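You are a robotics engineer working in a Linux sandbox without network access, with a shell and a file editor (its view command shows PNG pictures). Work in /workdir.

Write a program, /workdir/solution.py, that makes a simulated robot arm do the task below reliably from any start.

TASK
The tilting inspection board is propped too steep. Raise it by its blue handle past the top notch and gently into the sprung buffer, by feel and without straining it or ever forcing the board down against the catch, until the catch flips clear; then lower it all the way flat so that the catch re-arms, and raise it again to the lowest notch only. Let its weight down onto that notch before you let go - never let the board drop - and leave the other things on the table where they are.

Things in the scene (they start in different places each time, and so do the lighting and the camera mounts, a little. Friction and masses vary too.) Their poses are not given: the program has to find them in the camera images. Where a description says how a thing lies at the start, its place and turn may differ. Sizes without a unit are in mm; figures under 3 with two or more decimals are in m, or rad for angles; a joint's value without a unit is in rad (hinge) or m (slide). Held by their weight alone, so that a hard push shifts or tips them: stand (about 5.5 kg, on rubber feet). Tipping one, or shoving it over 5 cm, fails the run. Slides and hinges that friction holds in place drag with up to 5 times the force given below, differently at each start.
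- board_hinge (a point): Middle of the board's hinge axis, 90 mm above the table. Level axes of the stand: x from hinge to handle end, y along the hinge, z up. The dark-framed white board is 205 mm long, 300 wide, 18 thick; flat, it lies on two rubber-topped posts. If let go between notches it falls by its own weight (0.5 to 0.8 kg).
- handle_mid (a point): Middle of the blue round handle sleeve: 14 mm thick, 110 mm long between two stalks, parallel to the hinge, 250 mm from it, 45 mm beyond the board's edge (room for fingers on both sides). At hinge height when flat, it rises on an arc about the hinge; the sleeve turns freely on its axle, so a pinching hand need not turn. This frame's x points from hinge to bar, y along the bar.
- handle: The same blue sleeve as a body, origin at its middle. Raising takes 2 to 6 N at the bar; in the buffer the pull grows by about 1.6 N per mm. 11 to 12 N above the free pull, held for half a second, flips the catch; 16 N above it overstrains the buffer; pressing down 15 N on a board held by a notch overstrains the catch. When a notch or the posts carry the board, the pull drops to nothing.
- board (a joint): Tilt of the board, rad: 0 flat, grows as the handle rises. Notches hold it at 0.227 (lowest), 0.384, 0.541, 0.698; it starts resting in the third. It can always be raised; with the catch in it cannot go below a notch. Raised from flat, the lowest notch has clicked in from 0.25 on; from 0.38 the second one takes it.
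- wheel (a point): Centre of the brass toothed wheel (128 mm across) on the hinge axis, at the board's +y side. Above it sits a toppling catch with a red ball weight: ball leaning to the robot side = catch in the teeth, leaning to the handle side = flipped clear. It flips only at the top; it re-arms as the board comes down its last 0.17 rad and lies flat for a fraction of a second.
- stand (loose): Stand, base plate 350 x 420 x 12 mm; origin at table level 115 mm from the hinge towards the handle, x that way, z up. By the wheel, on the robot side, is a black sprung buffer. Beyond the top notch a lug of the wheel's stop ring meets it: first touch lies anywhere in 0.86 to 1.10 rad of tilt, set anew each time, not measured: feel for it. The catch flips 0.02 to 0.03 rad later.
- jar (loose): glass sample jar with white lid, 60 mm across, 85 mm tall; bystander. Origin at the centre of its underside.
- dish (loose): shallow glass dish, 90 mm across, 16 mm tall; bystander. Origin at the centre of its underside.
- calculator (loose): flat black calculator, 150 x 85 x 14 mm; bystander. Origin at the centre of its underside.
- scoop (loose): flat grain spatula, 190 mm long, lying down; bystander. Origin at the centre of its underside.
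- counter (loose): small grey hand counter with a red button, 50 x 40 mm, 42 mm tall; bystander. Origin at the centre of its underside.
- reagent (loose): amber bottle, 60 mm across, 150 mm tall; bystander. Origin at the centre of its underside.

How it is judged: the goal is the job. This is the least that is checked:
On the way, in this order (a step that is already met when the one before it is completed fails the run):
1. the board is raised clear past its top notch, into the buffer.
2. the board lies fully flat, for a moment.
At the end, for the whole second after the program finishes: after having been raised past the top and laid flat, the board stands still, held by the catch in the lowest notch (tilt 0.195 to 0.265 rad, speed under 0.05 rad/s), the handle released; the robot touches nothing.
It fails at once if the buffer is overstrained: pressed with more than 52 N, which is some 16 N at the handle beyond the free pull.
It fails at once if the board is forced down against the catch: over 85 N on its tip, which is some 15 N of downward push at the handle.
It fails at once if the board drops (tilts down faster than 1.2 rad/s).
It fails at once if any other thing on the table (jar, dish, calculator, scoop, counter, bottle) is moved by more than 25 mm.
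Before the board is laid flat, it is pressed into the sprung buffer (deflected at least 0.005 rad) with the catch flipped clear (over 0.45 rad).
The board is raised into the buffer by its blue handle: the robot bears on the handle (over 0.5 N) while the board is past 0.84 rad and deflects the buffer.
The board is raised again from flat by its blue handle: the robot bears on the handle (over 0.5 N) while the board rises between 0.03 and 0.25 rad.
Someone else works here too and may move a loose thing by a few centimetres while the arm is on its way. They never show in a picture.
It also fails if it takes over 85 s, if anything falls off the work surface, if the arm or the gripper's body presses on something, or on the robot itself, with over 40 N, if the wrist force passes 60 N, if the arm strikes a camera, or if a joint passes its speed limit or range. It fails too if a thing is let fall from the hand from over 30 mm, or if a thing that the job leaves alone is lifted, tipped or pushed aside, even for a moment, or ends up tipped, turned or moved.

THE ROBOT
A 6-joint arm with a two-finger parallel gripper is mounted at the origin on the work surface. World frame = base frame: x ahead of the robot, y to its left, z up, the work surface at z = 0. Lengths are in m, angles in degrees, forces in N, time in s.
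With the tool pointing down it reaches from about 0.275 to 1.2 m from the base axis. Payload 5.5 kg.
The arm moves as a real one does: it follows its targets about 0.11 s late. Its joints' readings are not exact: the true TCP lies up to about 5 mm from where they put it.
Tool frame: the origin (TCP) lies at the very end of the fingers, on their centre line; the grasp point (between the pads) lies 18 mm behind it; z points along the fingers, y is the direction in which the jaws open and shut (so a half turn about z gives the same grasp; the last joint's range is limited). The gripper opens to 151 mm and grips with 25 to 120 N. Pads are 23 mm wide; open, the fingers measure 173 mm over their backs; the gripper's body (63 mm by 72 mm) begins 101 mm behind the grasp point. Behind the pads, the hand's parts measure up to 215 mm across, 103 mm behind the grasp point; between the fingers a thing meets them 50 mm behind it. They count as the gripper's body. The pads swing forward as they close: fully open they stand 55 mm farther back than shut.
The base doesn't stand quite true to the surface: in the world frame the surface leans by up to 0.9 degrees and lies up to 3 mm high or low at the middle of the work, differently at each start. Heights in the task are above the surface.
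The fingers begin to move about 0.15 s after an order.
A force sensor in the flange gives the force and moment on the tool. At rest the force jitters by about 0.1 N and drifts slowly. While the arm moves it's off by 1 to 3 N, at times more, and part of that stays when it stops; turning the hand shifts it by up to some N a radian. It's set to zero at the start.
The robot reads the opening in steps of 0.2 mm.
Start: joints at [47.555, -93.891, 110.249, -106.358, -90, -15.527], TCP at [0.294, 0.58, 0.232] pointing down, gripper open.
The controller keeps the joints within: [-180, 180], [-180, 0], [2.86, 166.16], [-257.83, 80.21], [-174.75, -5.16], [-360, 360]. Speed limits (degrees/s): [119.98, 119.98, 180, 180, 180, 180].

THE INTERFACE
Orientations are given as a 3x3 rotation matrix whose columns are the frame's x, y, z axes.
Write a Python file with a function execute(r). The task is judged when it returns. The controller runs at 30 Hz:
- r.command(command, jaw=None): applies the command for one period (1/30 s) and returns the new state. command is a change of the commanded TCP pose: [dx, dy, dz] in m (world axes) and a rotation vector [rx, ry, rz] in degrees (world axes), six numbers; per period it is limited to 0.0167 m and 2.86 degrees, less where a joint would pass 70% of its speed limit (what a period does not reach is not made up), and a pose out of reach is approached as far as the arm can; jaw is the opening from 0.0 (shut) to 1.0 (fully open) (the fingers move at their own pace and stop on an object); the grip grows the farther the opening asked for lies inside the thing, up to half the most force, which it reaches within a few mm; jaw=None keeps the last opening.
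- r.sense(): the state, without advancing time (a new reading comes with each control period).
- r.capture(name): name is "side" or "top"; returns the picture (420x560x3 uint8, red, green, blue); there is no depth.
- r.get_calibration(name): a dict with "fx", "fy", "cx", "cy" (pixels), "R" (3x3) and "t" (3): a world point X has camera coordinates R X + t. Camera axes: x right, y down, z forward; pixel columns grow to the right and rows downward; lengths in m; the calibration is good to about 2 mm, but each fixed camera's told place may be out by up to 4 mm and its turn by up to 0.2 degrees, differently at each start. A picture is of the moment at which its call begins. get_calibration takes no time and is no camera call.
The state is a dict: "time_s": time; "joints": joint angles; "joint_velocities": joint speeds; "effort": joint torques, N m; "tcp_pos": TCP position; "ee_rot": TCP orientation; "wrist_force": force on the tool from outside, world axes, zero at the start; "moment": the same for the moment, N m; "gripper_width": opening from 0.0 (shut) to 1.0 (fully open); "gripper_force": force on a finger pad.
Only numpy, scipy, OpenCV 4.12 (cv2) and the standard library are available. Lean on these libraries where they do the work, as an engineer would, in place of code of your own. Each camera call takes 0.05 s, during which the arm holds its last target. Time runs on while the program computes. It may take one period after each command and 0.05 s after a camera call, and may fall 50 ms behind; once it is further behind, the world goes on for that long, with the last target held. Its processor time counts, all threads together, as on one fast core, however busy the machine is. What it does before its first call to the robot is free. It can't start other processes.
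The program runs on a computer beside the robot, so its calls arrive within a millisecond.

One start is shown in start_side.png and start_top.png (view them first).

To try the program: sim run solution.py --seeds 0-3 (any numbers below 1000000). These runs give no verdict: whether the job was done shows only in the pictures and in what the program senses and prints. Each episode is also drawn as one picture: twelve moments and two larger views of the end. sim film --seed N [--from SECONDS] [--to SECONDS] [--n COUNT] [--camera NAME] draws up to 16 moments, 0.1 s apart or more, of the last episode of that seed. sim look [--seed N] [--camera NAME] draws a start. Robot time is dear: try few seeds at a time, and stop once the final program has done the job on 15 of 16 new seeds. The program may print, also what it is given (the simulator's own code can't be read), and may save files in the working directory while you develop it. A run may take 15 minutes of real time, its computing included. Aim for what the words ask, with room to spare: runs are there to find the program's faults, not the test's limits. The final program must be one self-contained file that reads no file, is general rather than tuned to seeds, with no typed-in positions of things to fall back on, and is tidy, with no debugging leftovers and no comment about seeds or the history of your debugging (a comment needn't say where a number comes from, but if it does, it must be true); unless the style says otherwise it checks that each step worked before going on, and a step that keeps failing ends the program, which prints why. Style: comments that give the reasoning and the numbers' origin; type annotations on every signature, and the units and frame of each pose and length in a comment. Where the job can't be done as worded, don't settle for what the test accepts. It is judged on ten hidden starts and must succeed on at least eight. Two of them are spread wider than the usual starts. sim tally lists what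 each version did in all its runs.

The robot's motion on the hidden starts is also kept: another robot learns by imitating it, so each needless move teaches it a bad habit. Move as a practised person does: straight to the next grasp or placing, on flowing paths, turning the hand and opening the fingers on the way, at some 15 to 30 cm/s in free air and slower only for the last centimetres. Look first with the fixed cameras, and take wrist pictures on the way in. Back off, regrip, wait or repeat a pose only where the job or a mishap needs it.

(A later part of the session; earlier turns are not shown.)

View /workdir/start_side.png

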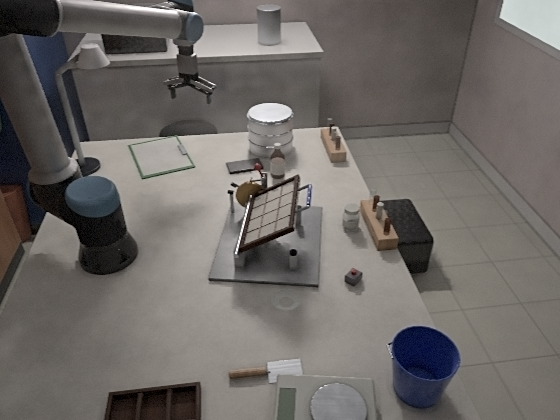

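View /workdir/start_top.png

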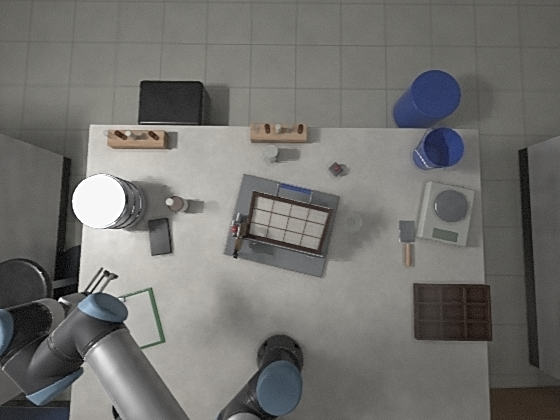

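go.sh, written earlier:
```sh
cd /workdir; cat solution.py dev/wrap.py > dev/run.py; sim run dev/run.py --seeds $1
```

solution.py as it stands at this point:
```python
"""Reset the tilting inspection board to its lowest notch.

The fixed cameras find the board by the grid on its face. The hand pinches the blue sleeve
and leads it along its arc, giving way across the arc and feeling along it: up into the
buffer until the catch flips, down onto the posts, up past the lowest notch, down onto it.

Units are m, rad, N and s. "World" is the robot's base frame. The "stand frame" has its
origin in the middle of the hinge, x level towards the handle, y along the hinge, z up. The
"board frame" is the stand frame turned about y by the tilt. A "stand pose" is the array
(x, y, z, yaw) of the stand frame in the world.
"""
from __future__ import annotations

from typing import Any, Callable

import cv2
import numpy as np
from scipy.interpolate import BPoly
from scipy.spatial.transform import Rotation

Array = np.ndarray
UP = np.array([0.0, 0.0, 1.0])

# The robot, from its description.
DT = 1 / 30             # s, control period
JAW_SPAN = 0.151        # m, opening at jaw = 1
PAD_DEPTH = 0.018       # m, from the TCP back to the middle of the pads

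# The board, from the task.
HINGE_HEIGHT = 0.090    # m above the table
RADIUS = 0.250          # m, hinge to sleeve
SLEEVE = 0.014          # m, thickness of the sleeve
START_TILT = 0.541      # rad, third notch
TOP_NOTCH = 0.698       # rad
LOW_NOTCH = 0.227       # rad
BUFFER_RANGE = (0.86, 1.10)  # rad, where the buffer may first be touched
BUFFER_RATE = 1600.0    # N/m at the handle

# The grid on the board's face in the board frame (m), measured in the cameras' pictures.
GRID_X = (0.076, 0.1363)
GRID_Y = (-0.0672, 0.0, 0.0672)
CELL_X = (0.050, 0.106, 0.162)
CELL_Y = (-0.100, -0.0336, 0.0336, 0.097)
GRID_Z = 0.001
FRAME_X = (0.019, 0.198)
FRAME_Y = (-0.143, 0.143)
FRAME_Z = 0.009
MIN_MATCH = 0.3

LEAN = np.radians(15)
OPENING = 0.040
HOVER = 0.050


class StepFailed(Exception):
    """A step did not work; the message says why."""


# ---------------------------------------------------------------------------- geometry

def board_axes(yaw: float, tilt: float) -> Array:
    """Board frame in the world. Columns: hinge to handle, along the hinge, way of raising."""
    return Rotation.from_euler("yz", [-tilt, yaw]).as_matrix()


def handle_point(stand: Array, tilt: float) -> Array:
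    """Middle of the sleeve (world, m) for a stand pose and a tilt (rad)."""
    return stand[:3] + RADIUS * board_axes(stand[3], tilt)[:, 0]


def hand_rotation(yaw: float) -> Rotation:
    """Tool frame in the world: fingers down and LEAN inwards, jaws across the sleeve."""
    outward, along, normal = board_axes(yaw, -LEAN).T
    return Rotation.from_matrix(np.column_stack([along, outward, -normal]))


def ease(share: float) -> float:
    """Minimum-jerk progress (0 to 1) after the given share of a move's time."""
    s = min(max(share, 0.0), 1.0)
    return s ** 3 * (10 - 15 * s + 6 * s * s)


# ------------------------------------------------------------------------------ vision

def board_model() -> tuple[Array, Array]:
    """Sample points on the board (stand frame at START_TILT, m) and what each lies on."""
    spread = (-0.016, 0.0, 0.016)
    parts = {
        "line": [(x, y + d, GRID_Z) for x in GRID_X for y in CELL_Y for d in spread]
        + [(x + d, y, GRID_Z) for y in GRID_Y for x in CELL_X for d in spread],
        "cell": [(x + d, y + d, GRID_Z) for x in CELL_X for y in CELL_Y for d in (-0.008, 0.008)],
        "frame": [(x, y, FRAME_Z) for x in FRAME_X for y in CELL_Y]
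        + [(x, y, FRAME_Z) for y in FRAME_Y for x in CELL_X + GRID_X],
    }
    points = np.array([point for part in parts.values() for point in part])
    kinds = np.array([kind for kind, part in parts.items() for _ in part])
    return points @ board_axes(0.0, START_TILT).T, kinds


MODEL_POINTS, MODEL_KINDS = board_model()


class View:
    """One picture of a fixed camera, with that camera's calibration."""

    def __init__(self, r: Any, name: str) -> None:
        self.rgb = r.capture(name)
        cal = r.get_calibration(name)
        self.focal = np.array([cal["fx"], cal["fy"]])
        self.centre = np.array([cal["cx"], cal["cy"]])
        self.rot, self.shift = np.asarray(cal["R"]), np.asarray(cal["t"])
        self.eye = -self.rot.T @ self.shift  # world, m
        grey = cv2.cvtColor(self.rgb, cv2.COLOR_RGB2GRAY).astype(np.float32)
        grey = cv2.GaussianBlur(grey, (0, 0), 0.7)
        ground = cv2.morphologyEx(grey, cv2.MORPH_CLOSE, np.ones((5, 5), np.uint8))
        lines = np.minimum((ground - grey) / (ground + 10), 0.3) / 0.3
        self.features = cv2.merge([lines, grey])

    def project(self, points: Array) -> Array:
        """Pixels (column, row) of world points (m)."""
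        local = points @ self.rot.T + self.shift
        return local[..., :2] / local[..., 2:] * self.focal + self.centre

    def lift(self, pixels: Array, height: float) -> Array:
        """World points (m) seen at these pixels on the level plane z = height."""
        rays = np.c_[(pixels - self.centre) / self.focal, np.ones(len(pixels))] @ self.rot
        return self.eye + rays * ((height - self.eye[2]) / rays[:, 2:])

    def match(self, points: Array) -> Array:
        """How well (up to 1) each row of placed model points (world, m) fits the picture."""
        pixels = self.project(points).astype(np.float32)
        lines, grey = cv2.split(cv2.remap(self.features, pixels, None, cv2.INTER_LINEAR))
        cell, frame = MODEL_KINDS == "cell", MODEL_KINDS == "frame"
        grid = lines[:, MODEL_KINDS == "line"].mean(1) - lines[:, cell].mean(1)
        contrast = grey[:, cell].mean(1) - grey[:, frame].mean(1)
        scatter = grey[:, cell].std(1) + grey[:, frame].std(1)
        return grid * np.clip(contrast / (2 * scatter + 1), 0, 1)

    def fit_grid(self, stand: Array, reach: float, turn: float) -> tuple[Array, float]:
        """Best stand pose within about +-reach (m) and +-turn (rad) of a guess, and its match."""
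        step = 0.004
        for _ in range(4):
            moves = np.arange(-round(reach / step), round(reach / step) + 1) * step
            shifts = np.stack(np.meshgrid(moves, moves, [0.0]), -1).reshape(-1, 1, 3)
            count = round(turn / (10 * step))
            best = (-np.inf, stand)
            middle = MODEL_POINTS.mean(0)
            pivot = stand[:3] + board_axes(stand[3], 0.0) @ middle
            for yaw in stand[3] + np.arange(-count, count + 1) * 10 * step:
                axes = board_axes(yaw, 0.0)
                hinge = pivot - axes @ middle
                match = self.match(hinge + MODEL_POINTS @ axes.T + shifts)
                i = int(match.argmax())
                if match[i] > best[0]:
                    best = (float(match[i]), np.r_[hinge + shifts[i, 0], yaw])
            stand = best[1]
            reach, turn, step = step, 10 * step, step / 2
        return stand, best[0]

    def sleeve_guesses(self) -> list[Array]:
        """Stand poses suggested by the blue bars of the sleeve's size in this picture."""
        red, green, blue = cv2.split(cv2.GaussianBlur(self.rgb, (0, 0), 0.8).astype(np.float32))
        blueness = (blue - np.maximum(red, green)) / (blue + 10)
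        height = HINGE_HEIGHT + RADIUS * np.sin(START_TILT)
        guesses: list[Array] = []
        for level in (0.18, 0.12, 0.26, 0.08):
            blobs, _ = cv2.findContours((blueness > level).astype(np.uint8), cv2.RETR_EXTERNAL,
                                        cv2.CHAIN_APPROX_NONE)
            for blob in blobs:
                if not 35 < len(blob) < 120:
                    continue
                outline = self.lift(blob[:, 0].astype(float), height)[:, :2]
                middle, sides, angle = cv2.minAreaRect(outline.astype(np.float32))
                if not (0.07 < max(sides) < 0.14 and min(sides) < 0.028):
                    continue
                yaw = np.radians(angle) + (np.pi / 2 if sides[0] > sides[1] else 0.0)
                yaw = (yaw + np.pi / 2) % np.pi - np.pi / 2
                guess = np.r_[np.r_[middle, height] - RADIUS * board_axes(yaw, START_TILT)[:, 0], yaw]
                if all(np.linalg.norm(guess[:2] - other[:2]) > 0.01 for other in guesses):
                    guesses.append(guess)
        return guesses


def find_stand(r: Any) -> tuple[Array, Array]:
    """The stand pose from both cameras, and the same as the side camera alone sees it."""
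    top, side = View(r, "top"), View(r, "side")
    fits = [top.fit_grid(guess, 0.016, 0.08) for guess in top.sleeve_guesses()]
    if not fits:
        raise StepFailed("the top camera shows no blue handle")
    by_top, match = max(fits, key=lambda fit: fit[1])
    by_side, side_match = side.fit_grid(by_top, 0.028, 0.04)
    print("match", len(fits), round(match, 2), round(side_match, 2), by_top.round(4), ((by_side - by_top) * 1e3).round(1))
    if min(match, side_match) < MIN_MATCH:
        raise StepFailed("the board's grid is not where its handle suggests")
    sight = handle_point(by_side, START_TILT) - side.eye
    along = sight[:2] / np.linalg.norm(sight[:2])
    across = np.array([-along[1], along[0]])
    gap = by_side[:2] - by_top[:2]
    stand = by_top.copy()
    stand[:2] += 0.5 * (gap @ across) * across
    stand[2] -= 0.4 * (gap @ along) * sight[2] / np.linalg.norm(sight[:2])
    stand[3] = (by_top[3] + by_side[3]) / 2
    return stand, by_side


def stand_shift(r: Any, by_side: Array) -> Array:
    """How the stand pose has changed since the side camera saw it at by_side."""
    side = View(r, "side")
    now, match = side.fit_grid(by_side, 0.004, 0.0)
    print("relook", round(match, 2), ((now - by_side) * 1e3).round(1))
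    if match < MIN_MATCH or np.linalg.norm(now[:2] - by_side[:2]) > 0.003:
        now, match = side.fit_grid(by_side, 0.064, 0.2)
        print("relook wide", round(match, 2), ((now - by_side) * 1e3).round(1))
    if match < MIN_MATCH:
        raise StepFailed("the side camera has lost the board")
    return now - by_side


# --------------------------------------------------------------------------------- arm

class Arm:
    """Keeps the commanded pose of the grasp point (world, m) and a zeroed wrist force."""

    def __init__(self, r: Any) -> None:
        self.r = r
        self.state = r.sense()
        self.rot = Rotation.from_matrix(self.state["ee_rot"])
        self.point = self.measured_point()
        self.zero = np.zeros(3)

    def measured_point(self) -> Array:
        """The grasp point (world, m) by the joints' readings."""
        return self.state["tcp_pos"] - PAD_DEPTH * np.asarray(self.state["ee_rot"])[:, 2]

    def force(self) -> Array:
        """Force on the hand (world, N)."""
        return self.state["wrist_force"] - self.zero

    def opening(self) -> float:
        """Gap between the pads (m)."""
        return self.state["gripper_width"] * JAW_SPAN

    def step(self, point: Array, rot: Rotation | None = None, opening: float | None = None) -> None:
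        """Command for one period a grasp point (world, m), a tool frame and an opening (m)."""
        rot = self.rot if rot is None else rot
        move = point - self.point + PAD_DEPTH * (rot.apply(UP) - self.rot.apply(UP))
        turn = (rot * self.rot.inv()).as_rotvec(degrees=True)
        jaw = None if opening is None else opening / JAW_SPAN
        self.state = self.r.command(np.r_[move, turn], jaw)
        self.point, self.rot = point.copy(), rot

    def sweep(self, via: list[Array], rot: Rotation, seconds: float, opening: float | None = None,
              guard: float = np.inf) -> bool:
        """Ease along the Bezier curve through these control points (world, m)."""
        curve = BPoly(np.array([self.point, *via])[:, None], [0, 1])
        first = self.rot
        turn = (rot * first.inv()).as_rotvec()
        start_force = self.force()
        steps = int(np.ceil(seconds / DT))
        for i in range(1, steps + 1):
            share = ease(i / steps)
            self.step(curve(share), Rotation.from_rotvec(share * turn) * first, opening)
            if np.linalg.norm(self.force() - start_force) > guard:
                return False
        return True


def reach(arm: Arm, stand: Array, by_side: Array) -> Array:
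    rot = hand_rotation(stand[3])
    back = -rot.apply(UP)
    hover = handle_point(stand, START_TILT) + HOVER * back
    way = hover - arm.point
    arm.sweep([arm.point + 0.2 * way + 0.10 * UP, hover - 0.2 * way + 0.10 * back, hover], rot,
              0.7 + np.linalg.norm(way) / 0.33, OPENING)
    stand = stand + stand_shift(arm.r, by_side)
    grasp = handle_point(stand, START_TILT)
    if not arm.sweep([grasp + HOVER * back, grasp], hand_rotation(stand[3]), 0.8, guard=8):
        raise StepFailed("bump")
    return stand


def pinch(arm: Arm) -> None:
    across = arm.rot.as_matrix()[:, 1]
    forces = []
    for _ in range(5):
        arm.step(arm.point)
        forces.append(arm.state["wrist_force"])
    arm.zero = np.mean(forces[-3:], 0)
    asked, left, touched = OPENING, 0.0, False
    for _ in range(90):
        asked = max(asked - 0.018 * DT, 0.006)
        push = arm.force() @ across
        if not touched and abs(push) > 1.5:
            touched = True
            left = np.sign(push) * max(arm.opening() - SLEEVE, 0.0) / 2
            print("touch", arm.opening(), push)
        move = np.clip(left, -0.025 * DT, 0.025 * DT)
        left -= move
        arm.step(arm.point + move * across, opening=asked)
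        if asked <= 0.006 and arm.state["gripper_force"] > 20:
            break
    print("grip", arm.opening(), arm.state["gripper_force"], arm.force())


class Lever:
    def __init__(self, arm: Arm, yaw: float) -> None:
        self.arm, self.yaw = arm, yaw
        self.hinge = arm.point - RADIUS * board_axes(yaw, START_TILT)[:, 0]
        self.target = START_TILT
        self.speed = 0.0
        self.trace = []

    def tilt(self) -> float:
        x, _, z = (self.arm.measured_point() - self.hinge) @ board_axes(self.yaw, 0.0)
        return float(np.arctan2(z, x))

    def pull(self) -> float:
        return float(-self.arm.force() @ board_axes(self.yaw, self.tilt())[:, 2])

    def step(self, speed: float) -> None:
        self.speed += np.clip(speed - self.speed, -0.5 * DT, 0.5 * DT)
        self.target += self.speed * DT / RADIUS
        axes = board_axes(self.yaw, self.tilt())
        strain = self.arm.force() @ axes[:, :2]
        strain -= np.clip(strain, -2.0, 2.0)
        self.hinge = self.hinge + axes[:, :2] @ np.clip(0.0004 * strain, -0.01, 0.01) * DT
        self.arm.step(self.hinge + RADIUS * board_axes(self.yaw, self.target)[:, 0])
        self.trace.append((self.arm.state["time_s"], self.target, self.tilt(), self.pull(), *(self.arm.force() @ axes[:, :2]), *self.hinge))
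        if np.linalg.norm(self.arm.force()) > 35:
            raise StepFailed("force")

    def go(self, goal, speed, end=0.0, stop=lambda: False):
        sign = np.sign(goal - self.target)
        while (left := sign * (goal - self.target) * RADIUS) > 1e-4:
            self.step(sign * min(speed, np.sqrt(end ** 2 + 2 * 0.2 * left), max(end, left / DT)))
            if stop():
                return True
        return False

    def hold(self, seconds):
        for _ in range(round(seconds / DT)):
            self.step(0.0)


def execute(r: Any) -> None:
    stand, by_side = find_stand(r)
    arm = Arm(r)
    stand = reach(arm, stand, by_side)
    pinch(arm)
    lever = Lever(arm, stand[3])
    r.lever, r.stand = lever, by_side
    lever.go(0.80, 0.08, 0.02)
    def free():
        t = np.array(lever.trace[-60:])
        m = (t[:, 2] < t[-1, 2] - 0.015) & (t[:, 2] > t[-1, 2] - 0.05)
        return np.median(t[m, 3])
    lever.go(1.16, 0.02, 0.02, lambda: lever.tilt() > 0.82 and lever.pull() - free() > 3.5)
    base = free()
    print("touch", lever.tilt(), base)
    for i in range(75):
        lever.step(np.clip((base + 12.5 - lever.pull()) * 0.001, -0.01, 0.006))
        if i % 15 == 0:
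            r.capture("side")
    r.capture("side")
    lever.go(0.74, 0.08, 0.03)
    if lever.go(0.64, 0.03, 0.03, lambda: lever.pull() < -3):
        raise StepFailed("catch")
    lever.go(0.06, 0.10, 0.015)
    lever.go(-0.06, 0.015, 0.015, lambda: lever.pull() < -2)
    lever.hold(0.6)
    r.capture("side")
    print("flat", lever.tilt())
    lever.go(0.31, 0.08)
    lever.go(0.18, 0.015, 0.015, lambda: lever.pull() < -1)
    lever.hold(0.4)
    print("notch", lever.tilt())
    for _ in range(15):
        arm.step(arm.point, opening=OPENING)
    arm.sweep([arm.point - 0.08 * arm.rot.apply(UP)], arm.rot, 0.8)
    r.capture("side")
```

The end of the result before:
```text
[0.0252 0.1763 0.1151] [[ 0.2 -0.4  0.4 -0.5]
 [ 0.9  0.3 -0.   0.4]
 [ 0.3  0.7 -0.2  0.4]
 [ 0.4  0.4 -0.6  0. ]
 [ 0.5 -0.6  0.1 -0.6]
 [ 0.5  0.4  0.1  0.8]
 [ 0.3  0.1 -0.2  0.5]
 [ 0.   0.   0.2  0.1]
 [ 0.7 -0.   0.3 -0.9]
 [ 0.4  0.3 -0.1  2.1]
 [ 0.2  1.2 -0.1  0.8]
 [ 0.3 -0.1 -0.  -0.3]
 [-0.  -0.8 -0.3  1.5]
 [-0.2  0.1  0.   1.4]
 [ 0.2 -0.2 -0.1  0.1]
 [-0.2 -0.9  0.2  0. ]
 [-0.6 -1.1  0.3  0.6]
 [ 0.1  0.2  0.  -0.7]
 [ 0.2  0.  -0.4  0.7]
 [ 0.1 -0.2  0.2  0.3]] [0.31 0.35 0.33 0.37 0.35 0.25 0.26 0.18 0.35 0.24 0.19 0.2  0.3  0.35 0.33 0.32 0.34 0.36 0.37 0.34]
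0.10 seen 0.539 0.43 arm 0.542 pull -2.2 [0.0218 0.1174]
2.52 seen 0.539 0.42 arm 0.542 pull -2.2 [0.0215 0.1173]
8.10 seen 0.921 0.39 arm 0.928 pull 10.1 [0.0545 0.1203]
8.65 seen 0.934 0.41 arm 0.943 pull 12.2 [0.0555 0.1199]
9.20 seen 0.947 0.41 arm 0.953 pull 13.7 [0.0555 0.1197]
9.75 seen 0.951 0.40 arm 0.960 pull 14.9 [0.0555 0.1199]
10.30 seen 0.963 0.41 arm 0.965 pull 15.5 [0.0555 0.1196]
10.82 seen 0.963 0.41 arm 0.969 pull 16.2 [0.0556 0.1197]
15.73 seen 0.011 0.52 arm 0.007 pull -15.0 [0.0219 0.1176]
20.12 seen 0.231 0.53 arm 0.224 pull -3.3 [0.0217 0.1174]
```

```bash
cd /workdir; cat > solution.py <<'E'
"""Reset the tilting inspection board to its lowest notch.

The fixed cameras find the board by its blue handle and the grid on its face. The hand pinches
the sleeve and leads it along its arc, giving way across the arc and feeling along it: up into
the buffer until the catch flips, down onto the posts, up past the lowest notch, down onto it.

Units are m, rad, N and s. "World" is the robot's base frame. The "stand frame" has its origin
in the middle of the hinge, x level towards the handle, y along the hinge, z up. The "board
frame" is the stand frame turned about y by the tilt. A "stand pose" is the array (x, y, z, yaw)
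of the stand frame in the world.
"""
from __future__ import annotations

from typing import Any

import cv2
import numpy as np
from scipy.interpolate import BPoly
from scipy.ndimage import median_filter
from scipy.spatial.transform import Rotation

Array = np.ndarray
UP = np.array([0.0, 0.0, 1.0])

# The robot, from its description.
DT = 1 / 30                 # s, control period
LAG = 0.11                  # s, by which the arm trails its target
MAX_TURN = np.radians(2.7)  # rad per period, just inside the controller's 2.86 degrees
JAW_SPAN = 0.151            # m, opening at jaw = 1
PAD_DEPTH = 0.018           # m, from the TCP back to the grasp point along the fingers

# The board, from the task.
HINGE_HEIGHT = 0.090        # m above the table
RADIUS = 0.250              # m, hinge to sleeve
SLEEVE = 0.014              # m, thickness of the sleeve
LOW_NOTCH = 0.227           # rad
START_TILT = 0.541          # rad, the third notch
TOP_NOTCH = 0.698           # rad
CLICKED_IN = 0.305          # rad, well past the low notch's click (0.25), short of the next (0.38)
SEARCH_FROM = 0.83          # rad, just before the earliest touch of the buffer (0.86)
SEARCH_TO = 1.25            # rad, latest touch (1.10) and the travel of a soft buffer

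# Looks of the board (board frame, m) and the catch (stand frame, m), measured in camera pictures.
GRID_X, GRID_Y = (0.076, 0.1363), (-0.0672, 0.0, 0.0672)              # the ruled lines
CELL_X, CELL_Y = (0.050, 0.106, 0.162), (-0.1, -0.0336, 0.0336, 0.097)  # white between them
FRAME_X, FRAME_Y = (0.019, 0.198), (-0.143, 0.143)                    # the dark frame
FACE_Z, FRAME_Z = 0.001, 0.009                                        # the face is recessed
BALL_SPOTS = np.array([[0.023, 0.176, 0.117], [0.056, 0.176, 0.120]])  # catch in, catch clear
MIN_MATCH = 0.25            # right fits measure about 0.4 to 0.7, misplaced ones mostly under 0.2

# The grasp.
LEAN = np.radians(15)       # rad; leaning away keeps the hand off the steep board and the ball in view
OPENING = 0.040             # m; 13 mm spare each side of the sleeve, and the fingers clear the board
SQUEEZE = 0.006             # m, opening asked for; measured to grip the sleeve with 60 N
HOVER = 0.055               # m back along the fingers, where their tips are 30 mm off the sleeve

# Speeds (m/s) and acceleration (m/s^2) of the grasp point.
AIR_SPEED = 0.30
DESCENT_SPEED = 0.09
ARC_SPEED = 0.12            # 0.48 rad/s of tilt; 1.2 rad/s counts as a drop
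SEARCH_SPEED = 0.025        # LAG at this speed carries on 3 mm, some 4 N, into the buffer
NOTCH_SPEED = 0.014         # a notch measures 2.4 N/mm at the handle: 4 N within LAG
POST_SPEED = 0.007          # the posts measure 15 N/mm
ACCELERATION = 0.5

# Forces (N).
FIRST_PRESS = 7.5           # above the free pull; enough unless the buffer is at its stiffest
FULL_PRESSES = (11.5, 13.0)  # the task's flipping force, then a little more; 16 overstrains
LANDED = 3.0                # fall of the pull that tells of a support, well above its jitter
MAX_PUSH = 9.0              # down on the handle; 15 overstrains the catch
MAX_FORCE = 30.0            # in any direction; the job needs under 20
BUMP = 7.0                  # in free air; the sensor's error in motion is up to about 3
TRIES = 3


class StepFailed(Exception):
    """A step did not work; the message says why."""


# ------------------------------------------------------------------------------------ geometry

def board_axes(yaw: float, tilt: float) -> Array:
    """Board frame in the world. Columns: hinge to handle, along the hinge, way of raising."""
    return Rotation.from_euler("yz", [-tilt, yaw]).as_matrix()


def handle_point(stand: Array) -> Array:
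    """Middle of the sleeve (world, m) at the starting tilt, for a stand pose."""
    return stand[:3] + RADIUS * board_axes(stand[3], START_TILT)[:, 0]


def hand_rotation(yaw: float) -> Rotation:
    """Tool frame in the world: fingers down and LEAN towards the hinge, jaws across the sleeve."""
    outward, along, normal = board_axes(yaw, -LEAN).T
    return Rotation.from_matrix(np.column_stack([along, outward, -normal]))


def braking_speed(distance: float, cruise: float, final: float) -> float:
    """Speed (m/s), at most cruise, that brakes gently to final over this distance (m)."""
    return min(cruise, float(np.sqrt(final ** 2 + ACCELERATION * max(distance, 0.0))))


# -------------------------------------------------------------------------------------- vision

def board_model() -> tuple[Array, Array]:
    """Sample points on the board (board frame, m) and the name of what each lies on."""
    spread = (-0.016, 0.0, 0.016)  # m along a line, clear of its crossings
    parts = {
        "line": [(x, y + d, FACE_Z) for x in GRID_X for y in CELL_Y for d in spread]
        + [(x + d, y, FACE_Z) for y in GRID_Y for x in CELL_X for d in spread],
        "cell": [(x + d, y + d, FACE_Z) for x in CELL_X for y in CELL_Y for d in (-0.008, 0.008)],
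        "frame": [(x, y, FRAME_Z) for x in FRAME_X for y in CELL_Y]
        + [(x, y, FRAME_Z) for y in FRAME_Y for x in CELL_X + GRID_X],
    }
    return (np.array([point for part in parts.values() for point in part]),
            np.array([kind for kind, part in parts.items() for _ in part]))


MODEL_POINTS, MODEL_KINDS = board_model()


class View:
    """One picture of a fixed camera, with that camera's calibration."""

    def __init__(self, r: Any, name: str) -> None:
        self.rgb = cv2.GaussianBlur(r.capture(name).astype(np.float32), (0, 0), 0.7)
        cal = r.get_calibration(name)
        self.focal = np.array([cal["fx"], cal["fy"]])
        self.centre = np.array([cal["cx"], cal["cy"]])
        self.rot, self.shift = np.asarray(cal["R"]), np.asarray(cal["t"])
        self.eye = -self.rot.T @ self.shift  # world, m
        # Thin dark lines, relative to their ground so that the lighting cancels, and capped at
        # the grid's own contrast so that darker things count for no more.
        grey = cv2.cvtColor(self.rgb, cv2.COLOR_RGB2GRAY)
        ground = cv2.morphologyEx(grey, cv2.MORPH_CLOSE, np.ones((5, 5), np.uint8))
        lines = np.minimum((ground - grey) / (ground + 10) / 0.3, 1)
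        self.features = cv2.merge([lines, grey])

    def project(self, points: Array) -> Array:
        """Pixels (column, row) of world points (m)."""
        local = points @ self.rot.T + self.shift
        return local[..., :2] / local[..., 2:] * self.focal + self.centre

    def back_project(self, pixels: Array, height: float) -> Array:
        """World points (m) seen at these pixels on the level plane z = height (m)."""
        rays = np.c_[(pixels - self.centre) / self.focal, np.ones(len(pixels))] @ self.rot
        return self.eye + rays * ((height - self.eye[2]) / rays[:, 2:])

    def match(self, points: Array) -> Array:
        """How well (up to 1) each row of placed model points (world, m) fits the picture."""
        pixels = self.project(points).astype(np.float32)
        lines, grey = cv2.split(cv2.remap(self.features, pixels, None, cv2.INTER_LINEAR))
        line, cell, frame = (MODEL_KINDS == kind for kind in ("line", "cell", "frame"))
        # The lines give the precision; white cells in a dark frame rule out a fit one cell off.
        grid = lines[:, line].mean(1) - lines[:, cell].mean(1)
        contrast = grey[:, cell].mean(1) - grey[:, frame].mean(1)
        scatter = grey[:, cell].std(1) + grey[:, frame].std(1)
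        return grid * np.clip(contrast / (2 * scatter + 1), 0, 1)

    def fit_stand(self, stand: Array, reach: float, turn: float) -> tuple[Array, float]:
        """Best stand pose within about +-reach (m) and +-turn (rad) of a guess, and its match."""
        middle = MODEL_POINTS.mean(0)  # turning about it keeps yaw and place independent
        step, turn_step = 0.004, 0.04  # m and rad: each about one pixel on the board
        best = -np.inf
        for _ in range(4):             # coarse to fine, down to 0.5 mm
            moves = np.arange(-round(reach / step), round(reach / step) + 1) * step
            turns = np.arange(-round(turn / turn_step), round(turn / turn_step) + 1) * turn_step
            shifts = np.stack(np.meshgrid(moves, moves, [0.0]), -1).reshape(-1, 3)
            pivot = stand[:3] + board_axes(stand[3], START_TILT) @ middle
            for yaw in stand[3] + turns:
                axes = board_axes(yaw, START_TILT)
                hinges = pivot - axes @ middle + shifts
                match = self.match(hinges[:, None] + MODEL_POINTS @ axes.T)
                if match.max() > best:
                    best, stand = float(match.max()), np.r_[hinges[match.argmax()], yaw]
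            reach, turn, step, turn_step = step, turn_step, step / 2, turn_step / 2
        return stand, best

    def fit_tilt(self, stand: Array) -> float:
        """The board's tilt (rad) that fits the picture best, for a stand pose."""
        tilts = np.arange(0.0, TOP_NOTCH + 0.05, 0.004)
        points = np.array([stand[:3] + MODEL_POINTS @ board_axes(stand[3], t).T for t in tilts])
        return float(tilts[self.match(points).argmax()])

    def sleeve_guesses(self) -> list[Array]:
        """Stand poses suggested by the blue bars of about the sleeve's size (110 x 14 mm)."""
        red, green, blue = cv2.split(self.rgb)
        blueness = (blue - np.maximum(red, green)) / (blue + 10)
        height = HINGE_HEIGHT + RADIUS * np.sin(START_TILT)  # m, world z of the sleeve
        guesses: list[Array] = []
        for level in (0.18, 0.12, 0.26, 0.08):  # glare and tinted light change the saturation
            blobs, _ = cv2.findContours((blueness > level).astype(np.uint8), cv2.RETR_LIST,
                                        cv2.CHAIN_APPROX_NONE)
            for blob in (blob for blob in blobs if len(blob) > 30):
                outline = self.back_project(blob[:, 0].astype(float), height)[:, :2]
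                middle, sides, angle = cv2.minAreaRect(outline.astype(np.float32))
                if not (0.07 < max(sides) < 0.14 and min(sides) < 0.028):
                    continue
                across = np.radians(angle) + (np.pi / 2 if sides[0] > sides[1] else 0.0)
                yaw = (across + np.pi / 2) % np.pi - np.pi / 2  # the hinge is on the robot's side
                hinge = np.r_[middle, height] - RADIUS * board_axes(yaw, START_TILT)[:, 0]
                if all(np.linalg.norm(hinge - other[:3]) > 0.01 for other in guesses):
                    guesses.append(np.r_[hinge, yaw])
        return guesses

    def ball_redness(self, stand: Array) -> Array:
        """Redness at the ball's two places (catch in, catch clear), for a stand pose."""
        pixels = self.project(stand[:3] + BALL_SPOTS @ board_axes(stand[3], 0.0).T)
        # 5 px is about the ball's width; its two places lie some 10 px apart.
        red, green, blue = np.array([cv2.getRectSubPix(self.rgb, (5, 5), tuple(map(float, p)))
                                     .mean((0, 1)) for p in pixels]).T
        return (red - np.maximum(green, blue)) / (red + 20)


class Watch:
    """Finds the stand with both cameras, then follows it with the side one, which the arm spares."""

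    def __init__(self, r: Any) -> None:
        self.r = r
        for _ in range(TRIES):
            top, side = View(r, "top"), View(r, "side")
            fits = [top.fit_stand(guess, 0.020, 0.08) for guess in top.sleeve_guesses()]
            if fits:
                by_top, top_match = max(fits, key=lambda fit: fit[1])
                self.by_side, side_match = side.fit_stand(by_top, 0.028, 0.04)
                if min(top_match, side_match) > MIN_MATCH:
                    break
        else:
            raise StepFailed("the cameras show no board with a blue handle")
        # Both fits assume the nominal height. Across the side camera's line of sight they differ
        # by calibration errors alone, so take the mean. Along it a wrong height adds to the gap;
        # by the stated errors of table and cameras, some 40% of the gap is due to that.
        sight = handle_point(self.by_side) - side.eye  # world, m
        sight /= np.linalg.norm(sight[:2])
        along, across = sight[:2], np.array([-sight[1], sight[0]])
        gap = self.by_side - by_top
        self.stand = by_top + np.r_[0.5 * (gap[:2] @ across) * across,
                                    -0.4 * (gap[:2] @ along) * sight[2], 0.5 * gap[3]]
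        self.redness = side.ball_redness(self.by_side)  # with the catch in

    def stand_has_moved(self) -> bool:
        """Look again and bring the stand pose up to date; someone may have shifted the stand."""
        side = View(self.r, "side")
        now, match = side.fit_stand(self.by_side, 0.004, 0.0)
        moved = match < MIN_MATCH or np.linalg.norm(now[:2] - self.by_side[:2]) > 0.003
        if moved:
            now, match = side.fit_stand(self.by_side, 0.072, 0.2)
            if match < MIN_MATCH:
                raise StepFailed("the side camera has lost the board")
            self.stand, self.by_side = self.stand + now - self.by_side, now
        self.redness = side.ball_redness(self.by_side)
        return bool(moved)

    def catch_seen_clear(self) -> bool:
        """Whether the red has both left the ball's first place and appeared at its other one."""
        change = View(self.r, "side").ball_redness(self.by_side) - self.redness
        return bool(change[0] < -0.08 and change[1] > 0.08)  # the ball's redness is 0.2 to 0.4

    def tilt(self) -> float:
        """The board's tilt (rad) as the side camera sees it."""
        return View(self.r, "side").fit_tilt(self.by_side)


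# ----------------------------------------------------------------------------------------- arm

class Arm:
    """Keeps the commanded grasp point (world, m), tool frame and speed (m/s), and a force zero."""

    def __init__(self, r: Any) -> None:
        self.r = r
        self.state = r.sense()
        self.rot = Rotation.from_matrix(self.state["ee_rot"])
        self.point = self.measured_point()
        self.speed = 0.0
        self.zero = np.zeros(3)

    def measured_point(self) -> Array:
        """The grasp point (world, m) by the joints' readings."""
        return self.state["tcp_pos"] - PAD_DEPTH * np.asarray(self.state["ee_rot"])[:, 2]

    def force(self) -> Array:
        """Force on the hand (world, N)."""
        return self.state["wrist_force"] - self.zero

    def opening(self) -> float:
        """Gap between the pads (m)."""
        return self.state["gripper_width"] * JAW_SPAN

    def gripping(self) -> bool:
        """Whether the pads press on something with at least the gripper's least grip (25 N)."""
        return self.state["gripper_force"] > 25

    def step(self, point: Array, rot: Rotation | None = None, opening: float | None = None) -> None:
        """Command for one period a grasp point (world, m), a tool frame and an opening (m)."""
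        turn = np.zeros(3) if rot is None else (rot * self.rot.inv()).as_rotvec()
        turn *= MAX_TURN / max(np.linalg.norm(turn), MAX_TURN)
        rot = Rotation.from_rotvec(turn) * self.rot
        move = point - self.point + PAD_DEPTH * (rot.apply(UP) - self.rot.apply(UP))
        jaw = None if opening is None else opening / JAW_SPAN
        self.state = self.r.command(np.r_[move, np.degrees(turn)], jaw)
        self.point, self.rot = point.copy(), rot

    def follow(self, via: list[Array], rot: Rotation, cruise: float, final: float = 0.0,
               guard: float = np.inf) -> bool:
        """Follow a Bezier curve (control points: world, m), fingers at OPENING, turning to rot.

        It ends at the final speed (m/s), or early with False if the force changes by guard (N).
        """
        path = BPoly(np.array([self.point, *via])[:, None], [0, 1])(np.linspace(0, 1, 200))
        lengths = np.r_[0, np.cumsum(np.linalg.norm(np.diff(path, axis=0), axis=1))]
        first, turn = self.rot, (rot * self.rot.inv()).as_rotvec()
        start_force = self.force()
        done = 0.0  # m along the path
        while done < lengths[-1]:
            self.speed = min(self.speed + ACCELERATION * DT,
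                             braking_speed(lengths[-1] - done, cruise, final))
            done += self.speed * DT
            share = min(done / lengths[-1], 1.0)
            self.step(np.array([np.interp(done, lengths, axis) for axis in path.T]),
                      Rotation.from_rotvec(share ** 2 * (3 - 2 * share) * turn) * first, OPENING)
            if np.linalg.norm(self.force() - start_force) > guard:
                self.speed = 0.0
                return False
        self.speed = final
        return True

    def pinch(self) -> bool:
        """Close on the sleeve, centring the hand on it by touch. True if it is then held."""
        # The hand has turned since the sensor was zeroed. The fingers take 0.15 s to start,
        # so these first readings are free of contact and give a new zero.
        asked, readings = OPENING, []
        for _ in range(5):
            asked -= 0.025 * DT  # slow enough for the hand to give way to the first finger's touch
            self.step(self.point, opening=asked)
            readings.append(self.state["wrist_force"])
        self.zero = np.mean(readings[-3:], axis=0)
        across = self.rot.as_matrix()[:, 1]
        offset: float | None = None  # m along the jaws, still to go to the sleeve's middle
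        for _ in range(round(1.8 / DT)):
            push = self.force() @ across
            if offset is None and abs(push) > 1.5:
                # One pad touches, so all the slack lies at the other one.
                offset = np.sign(push) * max(self.opening() - SLEEVE, 0.0) / 2
            move = 0.0
            if offset is not None:
                move = float(np.clip(offset, -0.04 * DT, 0.04 * DT))
                offset -= move
            asked = max(asked - 0.025 * DT, SQUEEZE)
            self.step(self.point + move * across, opening=asked)
            if asked == SQUEEZE and self.gripping():
                return self.opening() < SLEEVE + 0.002
        return False

    def let_go(self) -> None:
        """Open the fingers and draw the hand back clear of the sleeve."""
        for _ in range(round(1.0 / DT)):
            self.step(self.point, opening=OPENING)
            if self.opening() > SLEEVE + 0.010:
                break
        else:
            raise StepFailed("the fingers do not open")
        self.follow([self.point - 1.4 * HOVER * self.rot.apply(UP)], self.rot, AIR_SPEED)


class Lever:
    """The held board, led along its arc. Tilts are in rad; speeds in m/s at the sleeve, up positive."""

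    def __init__(self, arm: Arm, yaw: float) -> None:
        self.arm, self.yaw = arm, yaw
        # Placing the hinge (world, m) from the hand cancels the cameras' and the joints' offsets.
        self.hinge = arm.point - RADIUS * board_axes(yaw, START_TILT)[:, 0]
        self.target = START_TILT
        self.speed = 0.0
        self.pulls: list[float] = []  # N, one for each period

    def tilt(self) -> float:
        """The tilt by the joints' readings."""
        x, _, z = (self.arm.measured_point() - self.hinge) @ board_axes(self.yaw, 0.0)
        return float(np.arctan2(z, x))

    def pull(self) -> float:
        """The hand's pull (N) along the arc, raising positive."""
        return float(-self.arm.force() @ board_axes(self.yaw, self.tilt())[:, 2])

    def step(self, speed: float) -> None:
        """Advance for one period, changing towards this speed."""
        self.speed += np.clip(speed - self.speed, -ACCELERATION * DT, ACCELERATION * DT)
        self.target += self.speed * DT / RADIUS
        # A force across the arc means the assumed hinge is off: move it, ignoring 2 N of sensor
        # error. At about 8 N/mm, 0.4 mm/s per N settles in 0.3 s, which is stable despite LAG.
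        across = board_axes(self.yaw, self.tilt())[:, :2]
        strain = self.arm.force() @ across
        self.hinge = self.hinge + across @ (0.0004 * DT * (strain - np.clip(strain, -2.0, 2.0)))
        self.arm.step(self.hinge + RADIUS * board_axes(self.yaw, self.target)[:, 0])
        self.pulls.append(self.pull())
        if not self.arm.gripping():
            raise StepFailed("the handle has slipped from the fingers")
        if np.linalg.norm(self.arm.force()) > MAX_FORCE:
            raise StepFailed(f"the board jams at a tilt of {self.tilt():.2f} rad")

    def hold(self, seconds: float) -> None:
        """Keep the tilt for this long."""
        for _ in range(round(seconds / DT)):
            self.step(0.0)

    def raise_to(self, tilt: float, final: float = 0.0) -> None:
        """Raise the board to a tilt, arriving with the final speed."""
        while self.target < tilt:
            self.step(braking_speed((tilt - self.target) * RADIUS, ARC_SPEED, final))

    def approach_buffer(self) -> float:
        """Raise the board to where the buffer may begin; returns the free pull (N) on the way."""
        self.raise_to(SEARCH_FROM, SEARCH_SPEED)
        return float(np.median(self.pulls[-10:]))

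    def press(self, free: float, excess: float, seconds: float) -> float:
        """Raise until the pull has been excess (N) above the free pull (N) for this long.

        Returns the free pull, which falls as the board steepens and so is tracked on the way.
        """
        start, held = len(self.pulls), 0.0
        while held < seconds:
            if len(self.pulls) - start >= 9:
                free = min(free, float(np.median(self.pulls[-9:])))
            missing = free + excess - np.mean(self.pulls[-2:])
            # 3 mm/s per N into 1.6 N/mm overshoots little with LAG.
            self.step(float(np.clip(0.003 * missing, -SEARCH_SPEED, SEARCH_SPEED)))
            if held > 0 or missing < 0.8:
                held += DT
            if self.target > SEARCH_TO or (len(self.pulls) - start) * DT > 15:
                raise StepFailed("no buffer is felt")
        return free

    def lower_onto(self, tilt: float, speed: float) -> bool:
        """Lower the board onto a support expected at a tilt, met at this speed; False if none is."""
        margin = 0.025  # rad; the arm's tilt is off by about 0.01
        settled = self.target - 0.015  # by here the hinge's friction has reversed
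        free: list[float] = []
        while self.target > tilt - 2 * margin:
            self.step(-braking_speed((self.target - tilt - margin) * RADIUS, ARC_SPEED, speed))
            near = self.tilt() < tilt + 1.6 * margin
            unloaded = near and len(free) > 5 and self.pull() < np.median(free[-14:-3]) - LANDED
            if unloaded or self.pull() < -MAX_PUSH:
                # Take back the lead that the target has over the arm, or it would press on.
                self.target -= self.speed * LAG / RADIUS
                self.speed = 0.0
                self.hold(0.1)
                if not near:
                    raise StepFailed(f"the board is held up at a tilt of {self.tilt():.2f} rad")
                return True
            if self.tilt() < settled:
                free.append(self.pull())
        return False


# ------------------------------------------------------------------------------------- the job

def take_handle(arm: Arm, watch: Watch) -> None:
    """Reach over the board in one arc and pinch the sleeve."""
    rot = hand_rotation(watch.stand[3])
    back = -rot.apply(UP)
    hover = handle_point(watch.stand) + HOVER * back  # world, m
    way = hover - arm.point
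    # The arc passes some 8 cm over the ball and the board, and ends along the fingers.
    arm.follow([arm.point + 0.25 * way + 0.09 * UP, hover + 0.11 * back, hover], rot,
               AIR_SPEED, DESCENT_SPEED)
    for attempt in range(TRIES):
        sideways = watch.stand_has_moved() or attempt > 0
        rot = hand_rotation(watch.stand[3])
        grasp = handle_point(watch.stand)  # world, m
        hover = grasp - HOVER * rot.apply(UP)
        # After a shift, get over the sleeve's new place before the tips come down to it.
        via = [hover, hover, hover, grasp] if sideways else [grasp]
        if (arm.follow(via, rot, DESCENT_SPEED, guard=BUMP) and not watch.stand_has_moved()
                and arm.pinch()):
            return
        print("The sleeve was not where it was seen; backing off.")
        arm.let_go()
    raise StepFailed("the sleeve could not be grasped")


def flip_catch(lever: Lever, watch: Watch) -> None:
    """Press into the buffer no harder than it takes to flip the catch clear."""
    free = lever.press(lever.approach_buffer(), FIRST_PRESS, 0.1)
    if watch.catch_seen_clear():
        return
    for excess in FULL_PRESSES:
        lever.press(free, excess, 0.6)
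        # If the ball is not seen over, the top notch tells: it holds only with the catch in.
        if watch.catch_seen_clear() or not lever.lower_onto(TOP_NOTCH, NOTCH_SPEED):
            return
        print("The catch is still in; pressing again.")
        free = lever.approach_buffer()
    raise StepFailed("the catch does not flip clear")


def set_in_low_notch(lever: Lever) -> None:
    """Lay the board flat to re-arm the catch, then raise it and let it down onto the low notch."""
    for attempt in range(1, TRIES + 1):
        if not lever.lower_onto(0.0, POST_SPEED):
            raise StepFailed("the posts are not felt")
        lever.hold(0.4 * attempt)  # the catch needs a fraction of a second to fall back
        flat = lever.tilt()        # rad, the error of the arm's tilt
        lever.raise_to(flat + CLICKED_IN)
        if lever.lower_onto(flat + LOW_NOTCH, NOTCH_SPEED):
            return
        print("The lowest notch does not hold; laying the board flat again.")
    raise StepFailed("the catch does not re-arm")


def execute(r: Any) -> None:
    """Do the job, or stop and say why. A stop keeps the grip, so that the board cannot drop."""
    try:
        watch = Watch(r)
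        arm = Arm(r)
        take_handle(arm, watch)
        lever = Lever(arm, watch.stand[3])
        flip_catch(lever, watch)
        set_in_low_notch(lever)
        arm.let_go()
        tilt = watch.tilt()
        if abs(tilt - LOW_NOTCH) > 0.04:  # a quarter of the way to the next notch
            raise StepFailed(f"the released board is seen at a tilt of {tilt:.2f} rad")
        print(f"Done: the board rests in the lowest notch, seen at {tilt:.3f} rad.")
    except StepFailed as failure:
        print(f"Stopped: {failure}.")
E
sed -i '/^from scipy.ndimage/d' solution.py
cat >> dev/wrap.py <<'E'
def _spy(cls,name,fmt):
    f=getattr(cls,name)
    def g(s,*a,**k):
        o=f(s,*a,**k); print(name,fmt(s,a,o)); return o
    setattr(cls,name,g)
_spy(View,'ball_redness',lambda s,a,o:o.round(2))
_spy(Watch,'stand_has_moved',lambda s,a,o:(o,s.stand.round(4)))
_p=Arm.pinch
def _p2(s):
    p=s.point.copy();n=len(s.r.log);o=_p(s);F=np.array([l[2]['wrist_force'] for l in s.r.log[n:]])-s.zero
    print('pinch',o,'shift %.1f'%((s.point-p)@s.rot.as_matrix()[:,1]*1e3),'peak %.1f'%np.linalg.norm(F,axis=1).max(),'w %.1f'%(s.opening()*1e3),s.force().round(1));return o
Arm.pinch=_p2
_spy(Lever,'press',lambda s,a,o:'free %.1f->%.1f pull %.1f tilt %.3f'%(a[0],o,s.pull(),s.tilt()))
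_spy(Lever,'lower_onto',lambda s,a,o:'%s tilt %.3f pull %.1f min %.1f'%(o,s.tilt(),s.pull(),min(s.pulls[-8:])))
E
time bash dev/go.sh 1-4; python3 dev/plot.py 4
```

View /workdir/dev/z.png

```text
seed 1: ran (16.47 s)
  peaks (forces smoothed over 0.04 s; joint_speed as a share of its limit): {'wrist_N': 9.94, 'joint_speed': 0.28}
  printed:
    ball_redness [0.27 0.03]
    ball_redness [0.27 0.02]
    stand_has_moved (False, array([0.4305, 0.202 , 0.0878, 0.0123]))
    ball_redness [0.26 0.03]
    stand_has_moved (False, array([0.4305, 0.202 , 0.0878, 0.0123]))
    pinch True shift 4.0 peak 2.6 w 10.8 [ 0.7 -0.1  1.7]
    press free 3.3->2.9 pull 9.9 tilt 1.006
    ball_redness [0.02 0.26]
    lower_onto True tilt 0.004 pull -2.4 min -7.2
    lower_onto True tilt 0.219 pull -0.8 min -2.5
    Done: the board rests in the lowest notch, seen at 0.220 rad.
    /workdir/dev/log_1799217533131888133.pkl
seed 2: ran (18.17 s)
  peaks (forces smoothed over 0.04 s; joint_speed as a share of its limit): {'wrist_N': 10.4, 'joint_speed': 0.29}
  printed:
    ball_redness [0.28 0.03]
    ball_redness [0.3  0.03]
    stand_has_moved (False, array([ 0.4252, -0.0372,  0.0903, -0.2227]))
    ball_redness [0.3  0.03]
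    stand_has_moved (False, array([ 0.4252, -0.0372,  0.0903, -0.2227]))
    pinch True shift -0.2 peak 3.1 w 10.6 [-0.   0.5  3.1]
    press free 3.8->3.2 pull 10.1 tilt 1.076
    ball_redness [0.03 0.18]
    lower_onto True tilt 0.007 pull -2.4 min -7.0
    lower_onto True tilt 0.224 pull 0.3 min -2.9
    Done: the board rests in the lowest notch, seen at 0.224 rad.
    /workdir/dev/log_1799217534544505584.pkl
seed 3: ran (17.63 s)
  peaks (forces smoothed over 0.04 s; joint_speed as a share of its limit): {'wrist_N': 10.15, 'joint_speed': 0.29}
  printed:
    ball_redness [0.29 0.02]
    ball_redness [0.29 0.02]
    stand_has_moved (False, array([ 0.4162, -0.0893,  0.0875, -0.1625]))
    ball_redness [0.29 0.02]
    stand_has_moved (False, array([ 0.4162, -0.0893,  0.0875, -0.1625]))
    pinch True shift -0.2 peak 2.8 w 10.6 [0.7 0.5 2.7]
    press free 3.4->3.0 pull 9.9 tilt 1.037
    ball_redness [0.02 0.29]
    lower_onto True tilt 0.013 pull -0.7 min -5.0
    lower_onto True tilt 0.229 pull -0.1 min -1.5
    Done: the board rests in the lowest notch, seen at 0.216 rad.
    /workdir/dev/log_1799217532693471990.pkl
seed 4: ran (16.4 s)
  peaks (forces smoothed over 0.04 s; joint_speed as a share of its limit): {'wrist_N': 11.1, 'joint_speed': 0.29}
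  printed:
    ball_redness [0.22 0.04]
    ball_redness [0.21 0.04]
    stand_has_moved (False, array([ 0.4584, -0.1168,  0.0916,  0.2183]))
    ball_redness [0.21 0.04]
    stand_has_moved (False, array([ 0.4584, -0.1168,  0.0916,  0.2183]))
    pinch True shift 4.8 peak 4.5 w 10.8 [1.3 1.  2.6]
    press free 4.4->4.3 pull 11.3 tilt 0.943
    ball_redness [0.04 0.2 ]
    lower_onto True tilt 0.004 pull -2.1 min -6.6
    lower_onto True tilt 0.220 pull 0.9 min -2.5
    Done: the board rests in the lowest notch, seen at 0.224 rad.
    /workdir/dev/log_1799217533794451307.pkl
seed 1 drawn, picture: /workdir/pics/film_25_1.png
seed 2 drawn, picture: /workdir/pics/film_25_2.png
seed 3 drawn, picture: /workdir/pics/film_25_3.png
seed 4 drawn, picture: /workdir/pics/film_25_4.png
4 run

real	0m25.825s
user	0m0.036s
sys	0m0.018s
```

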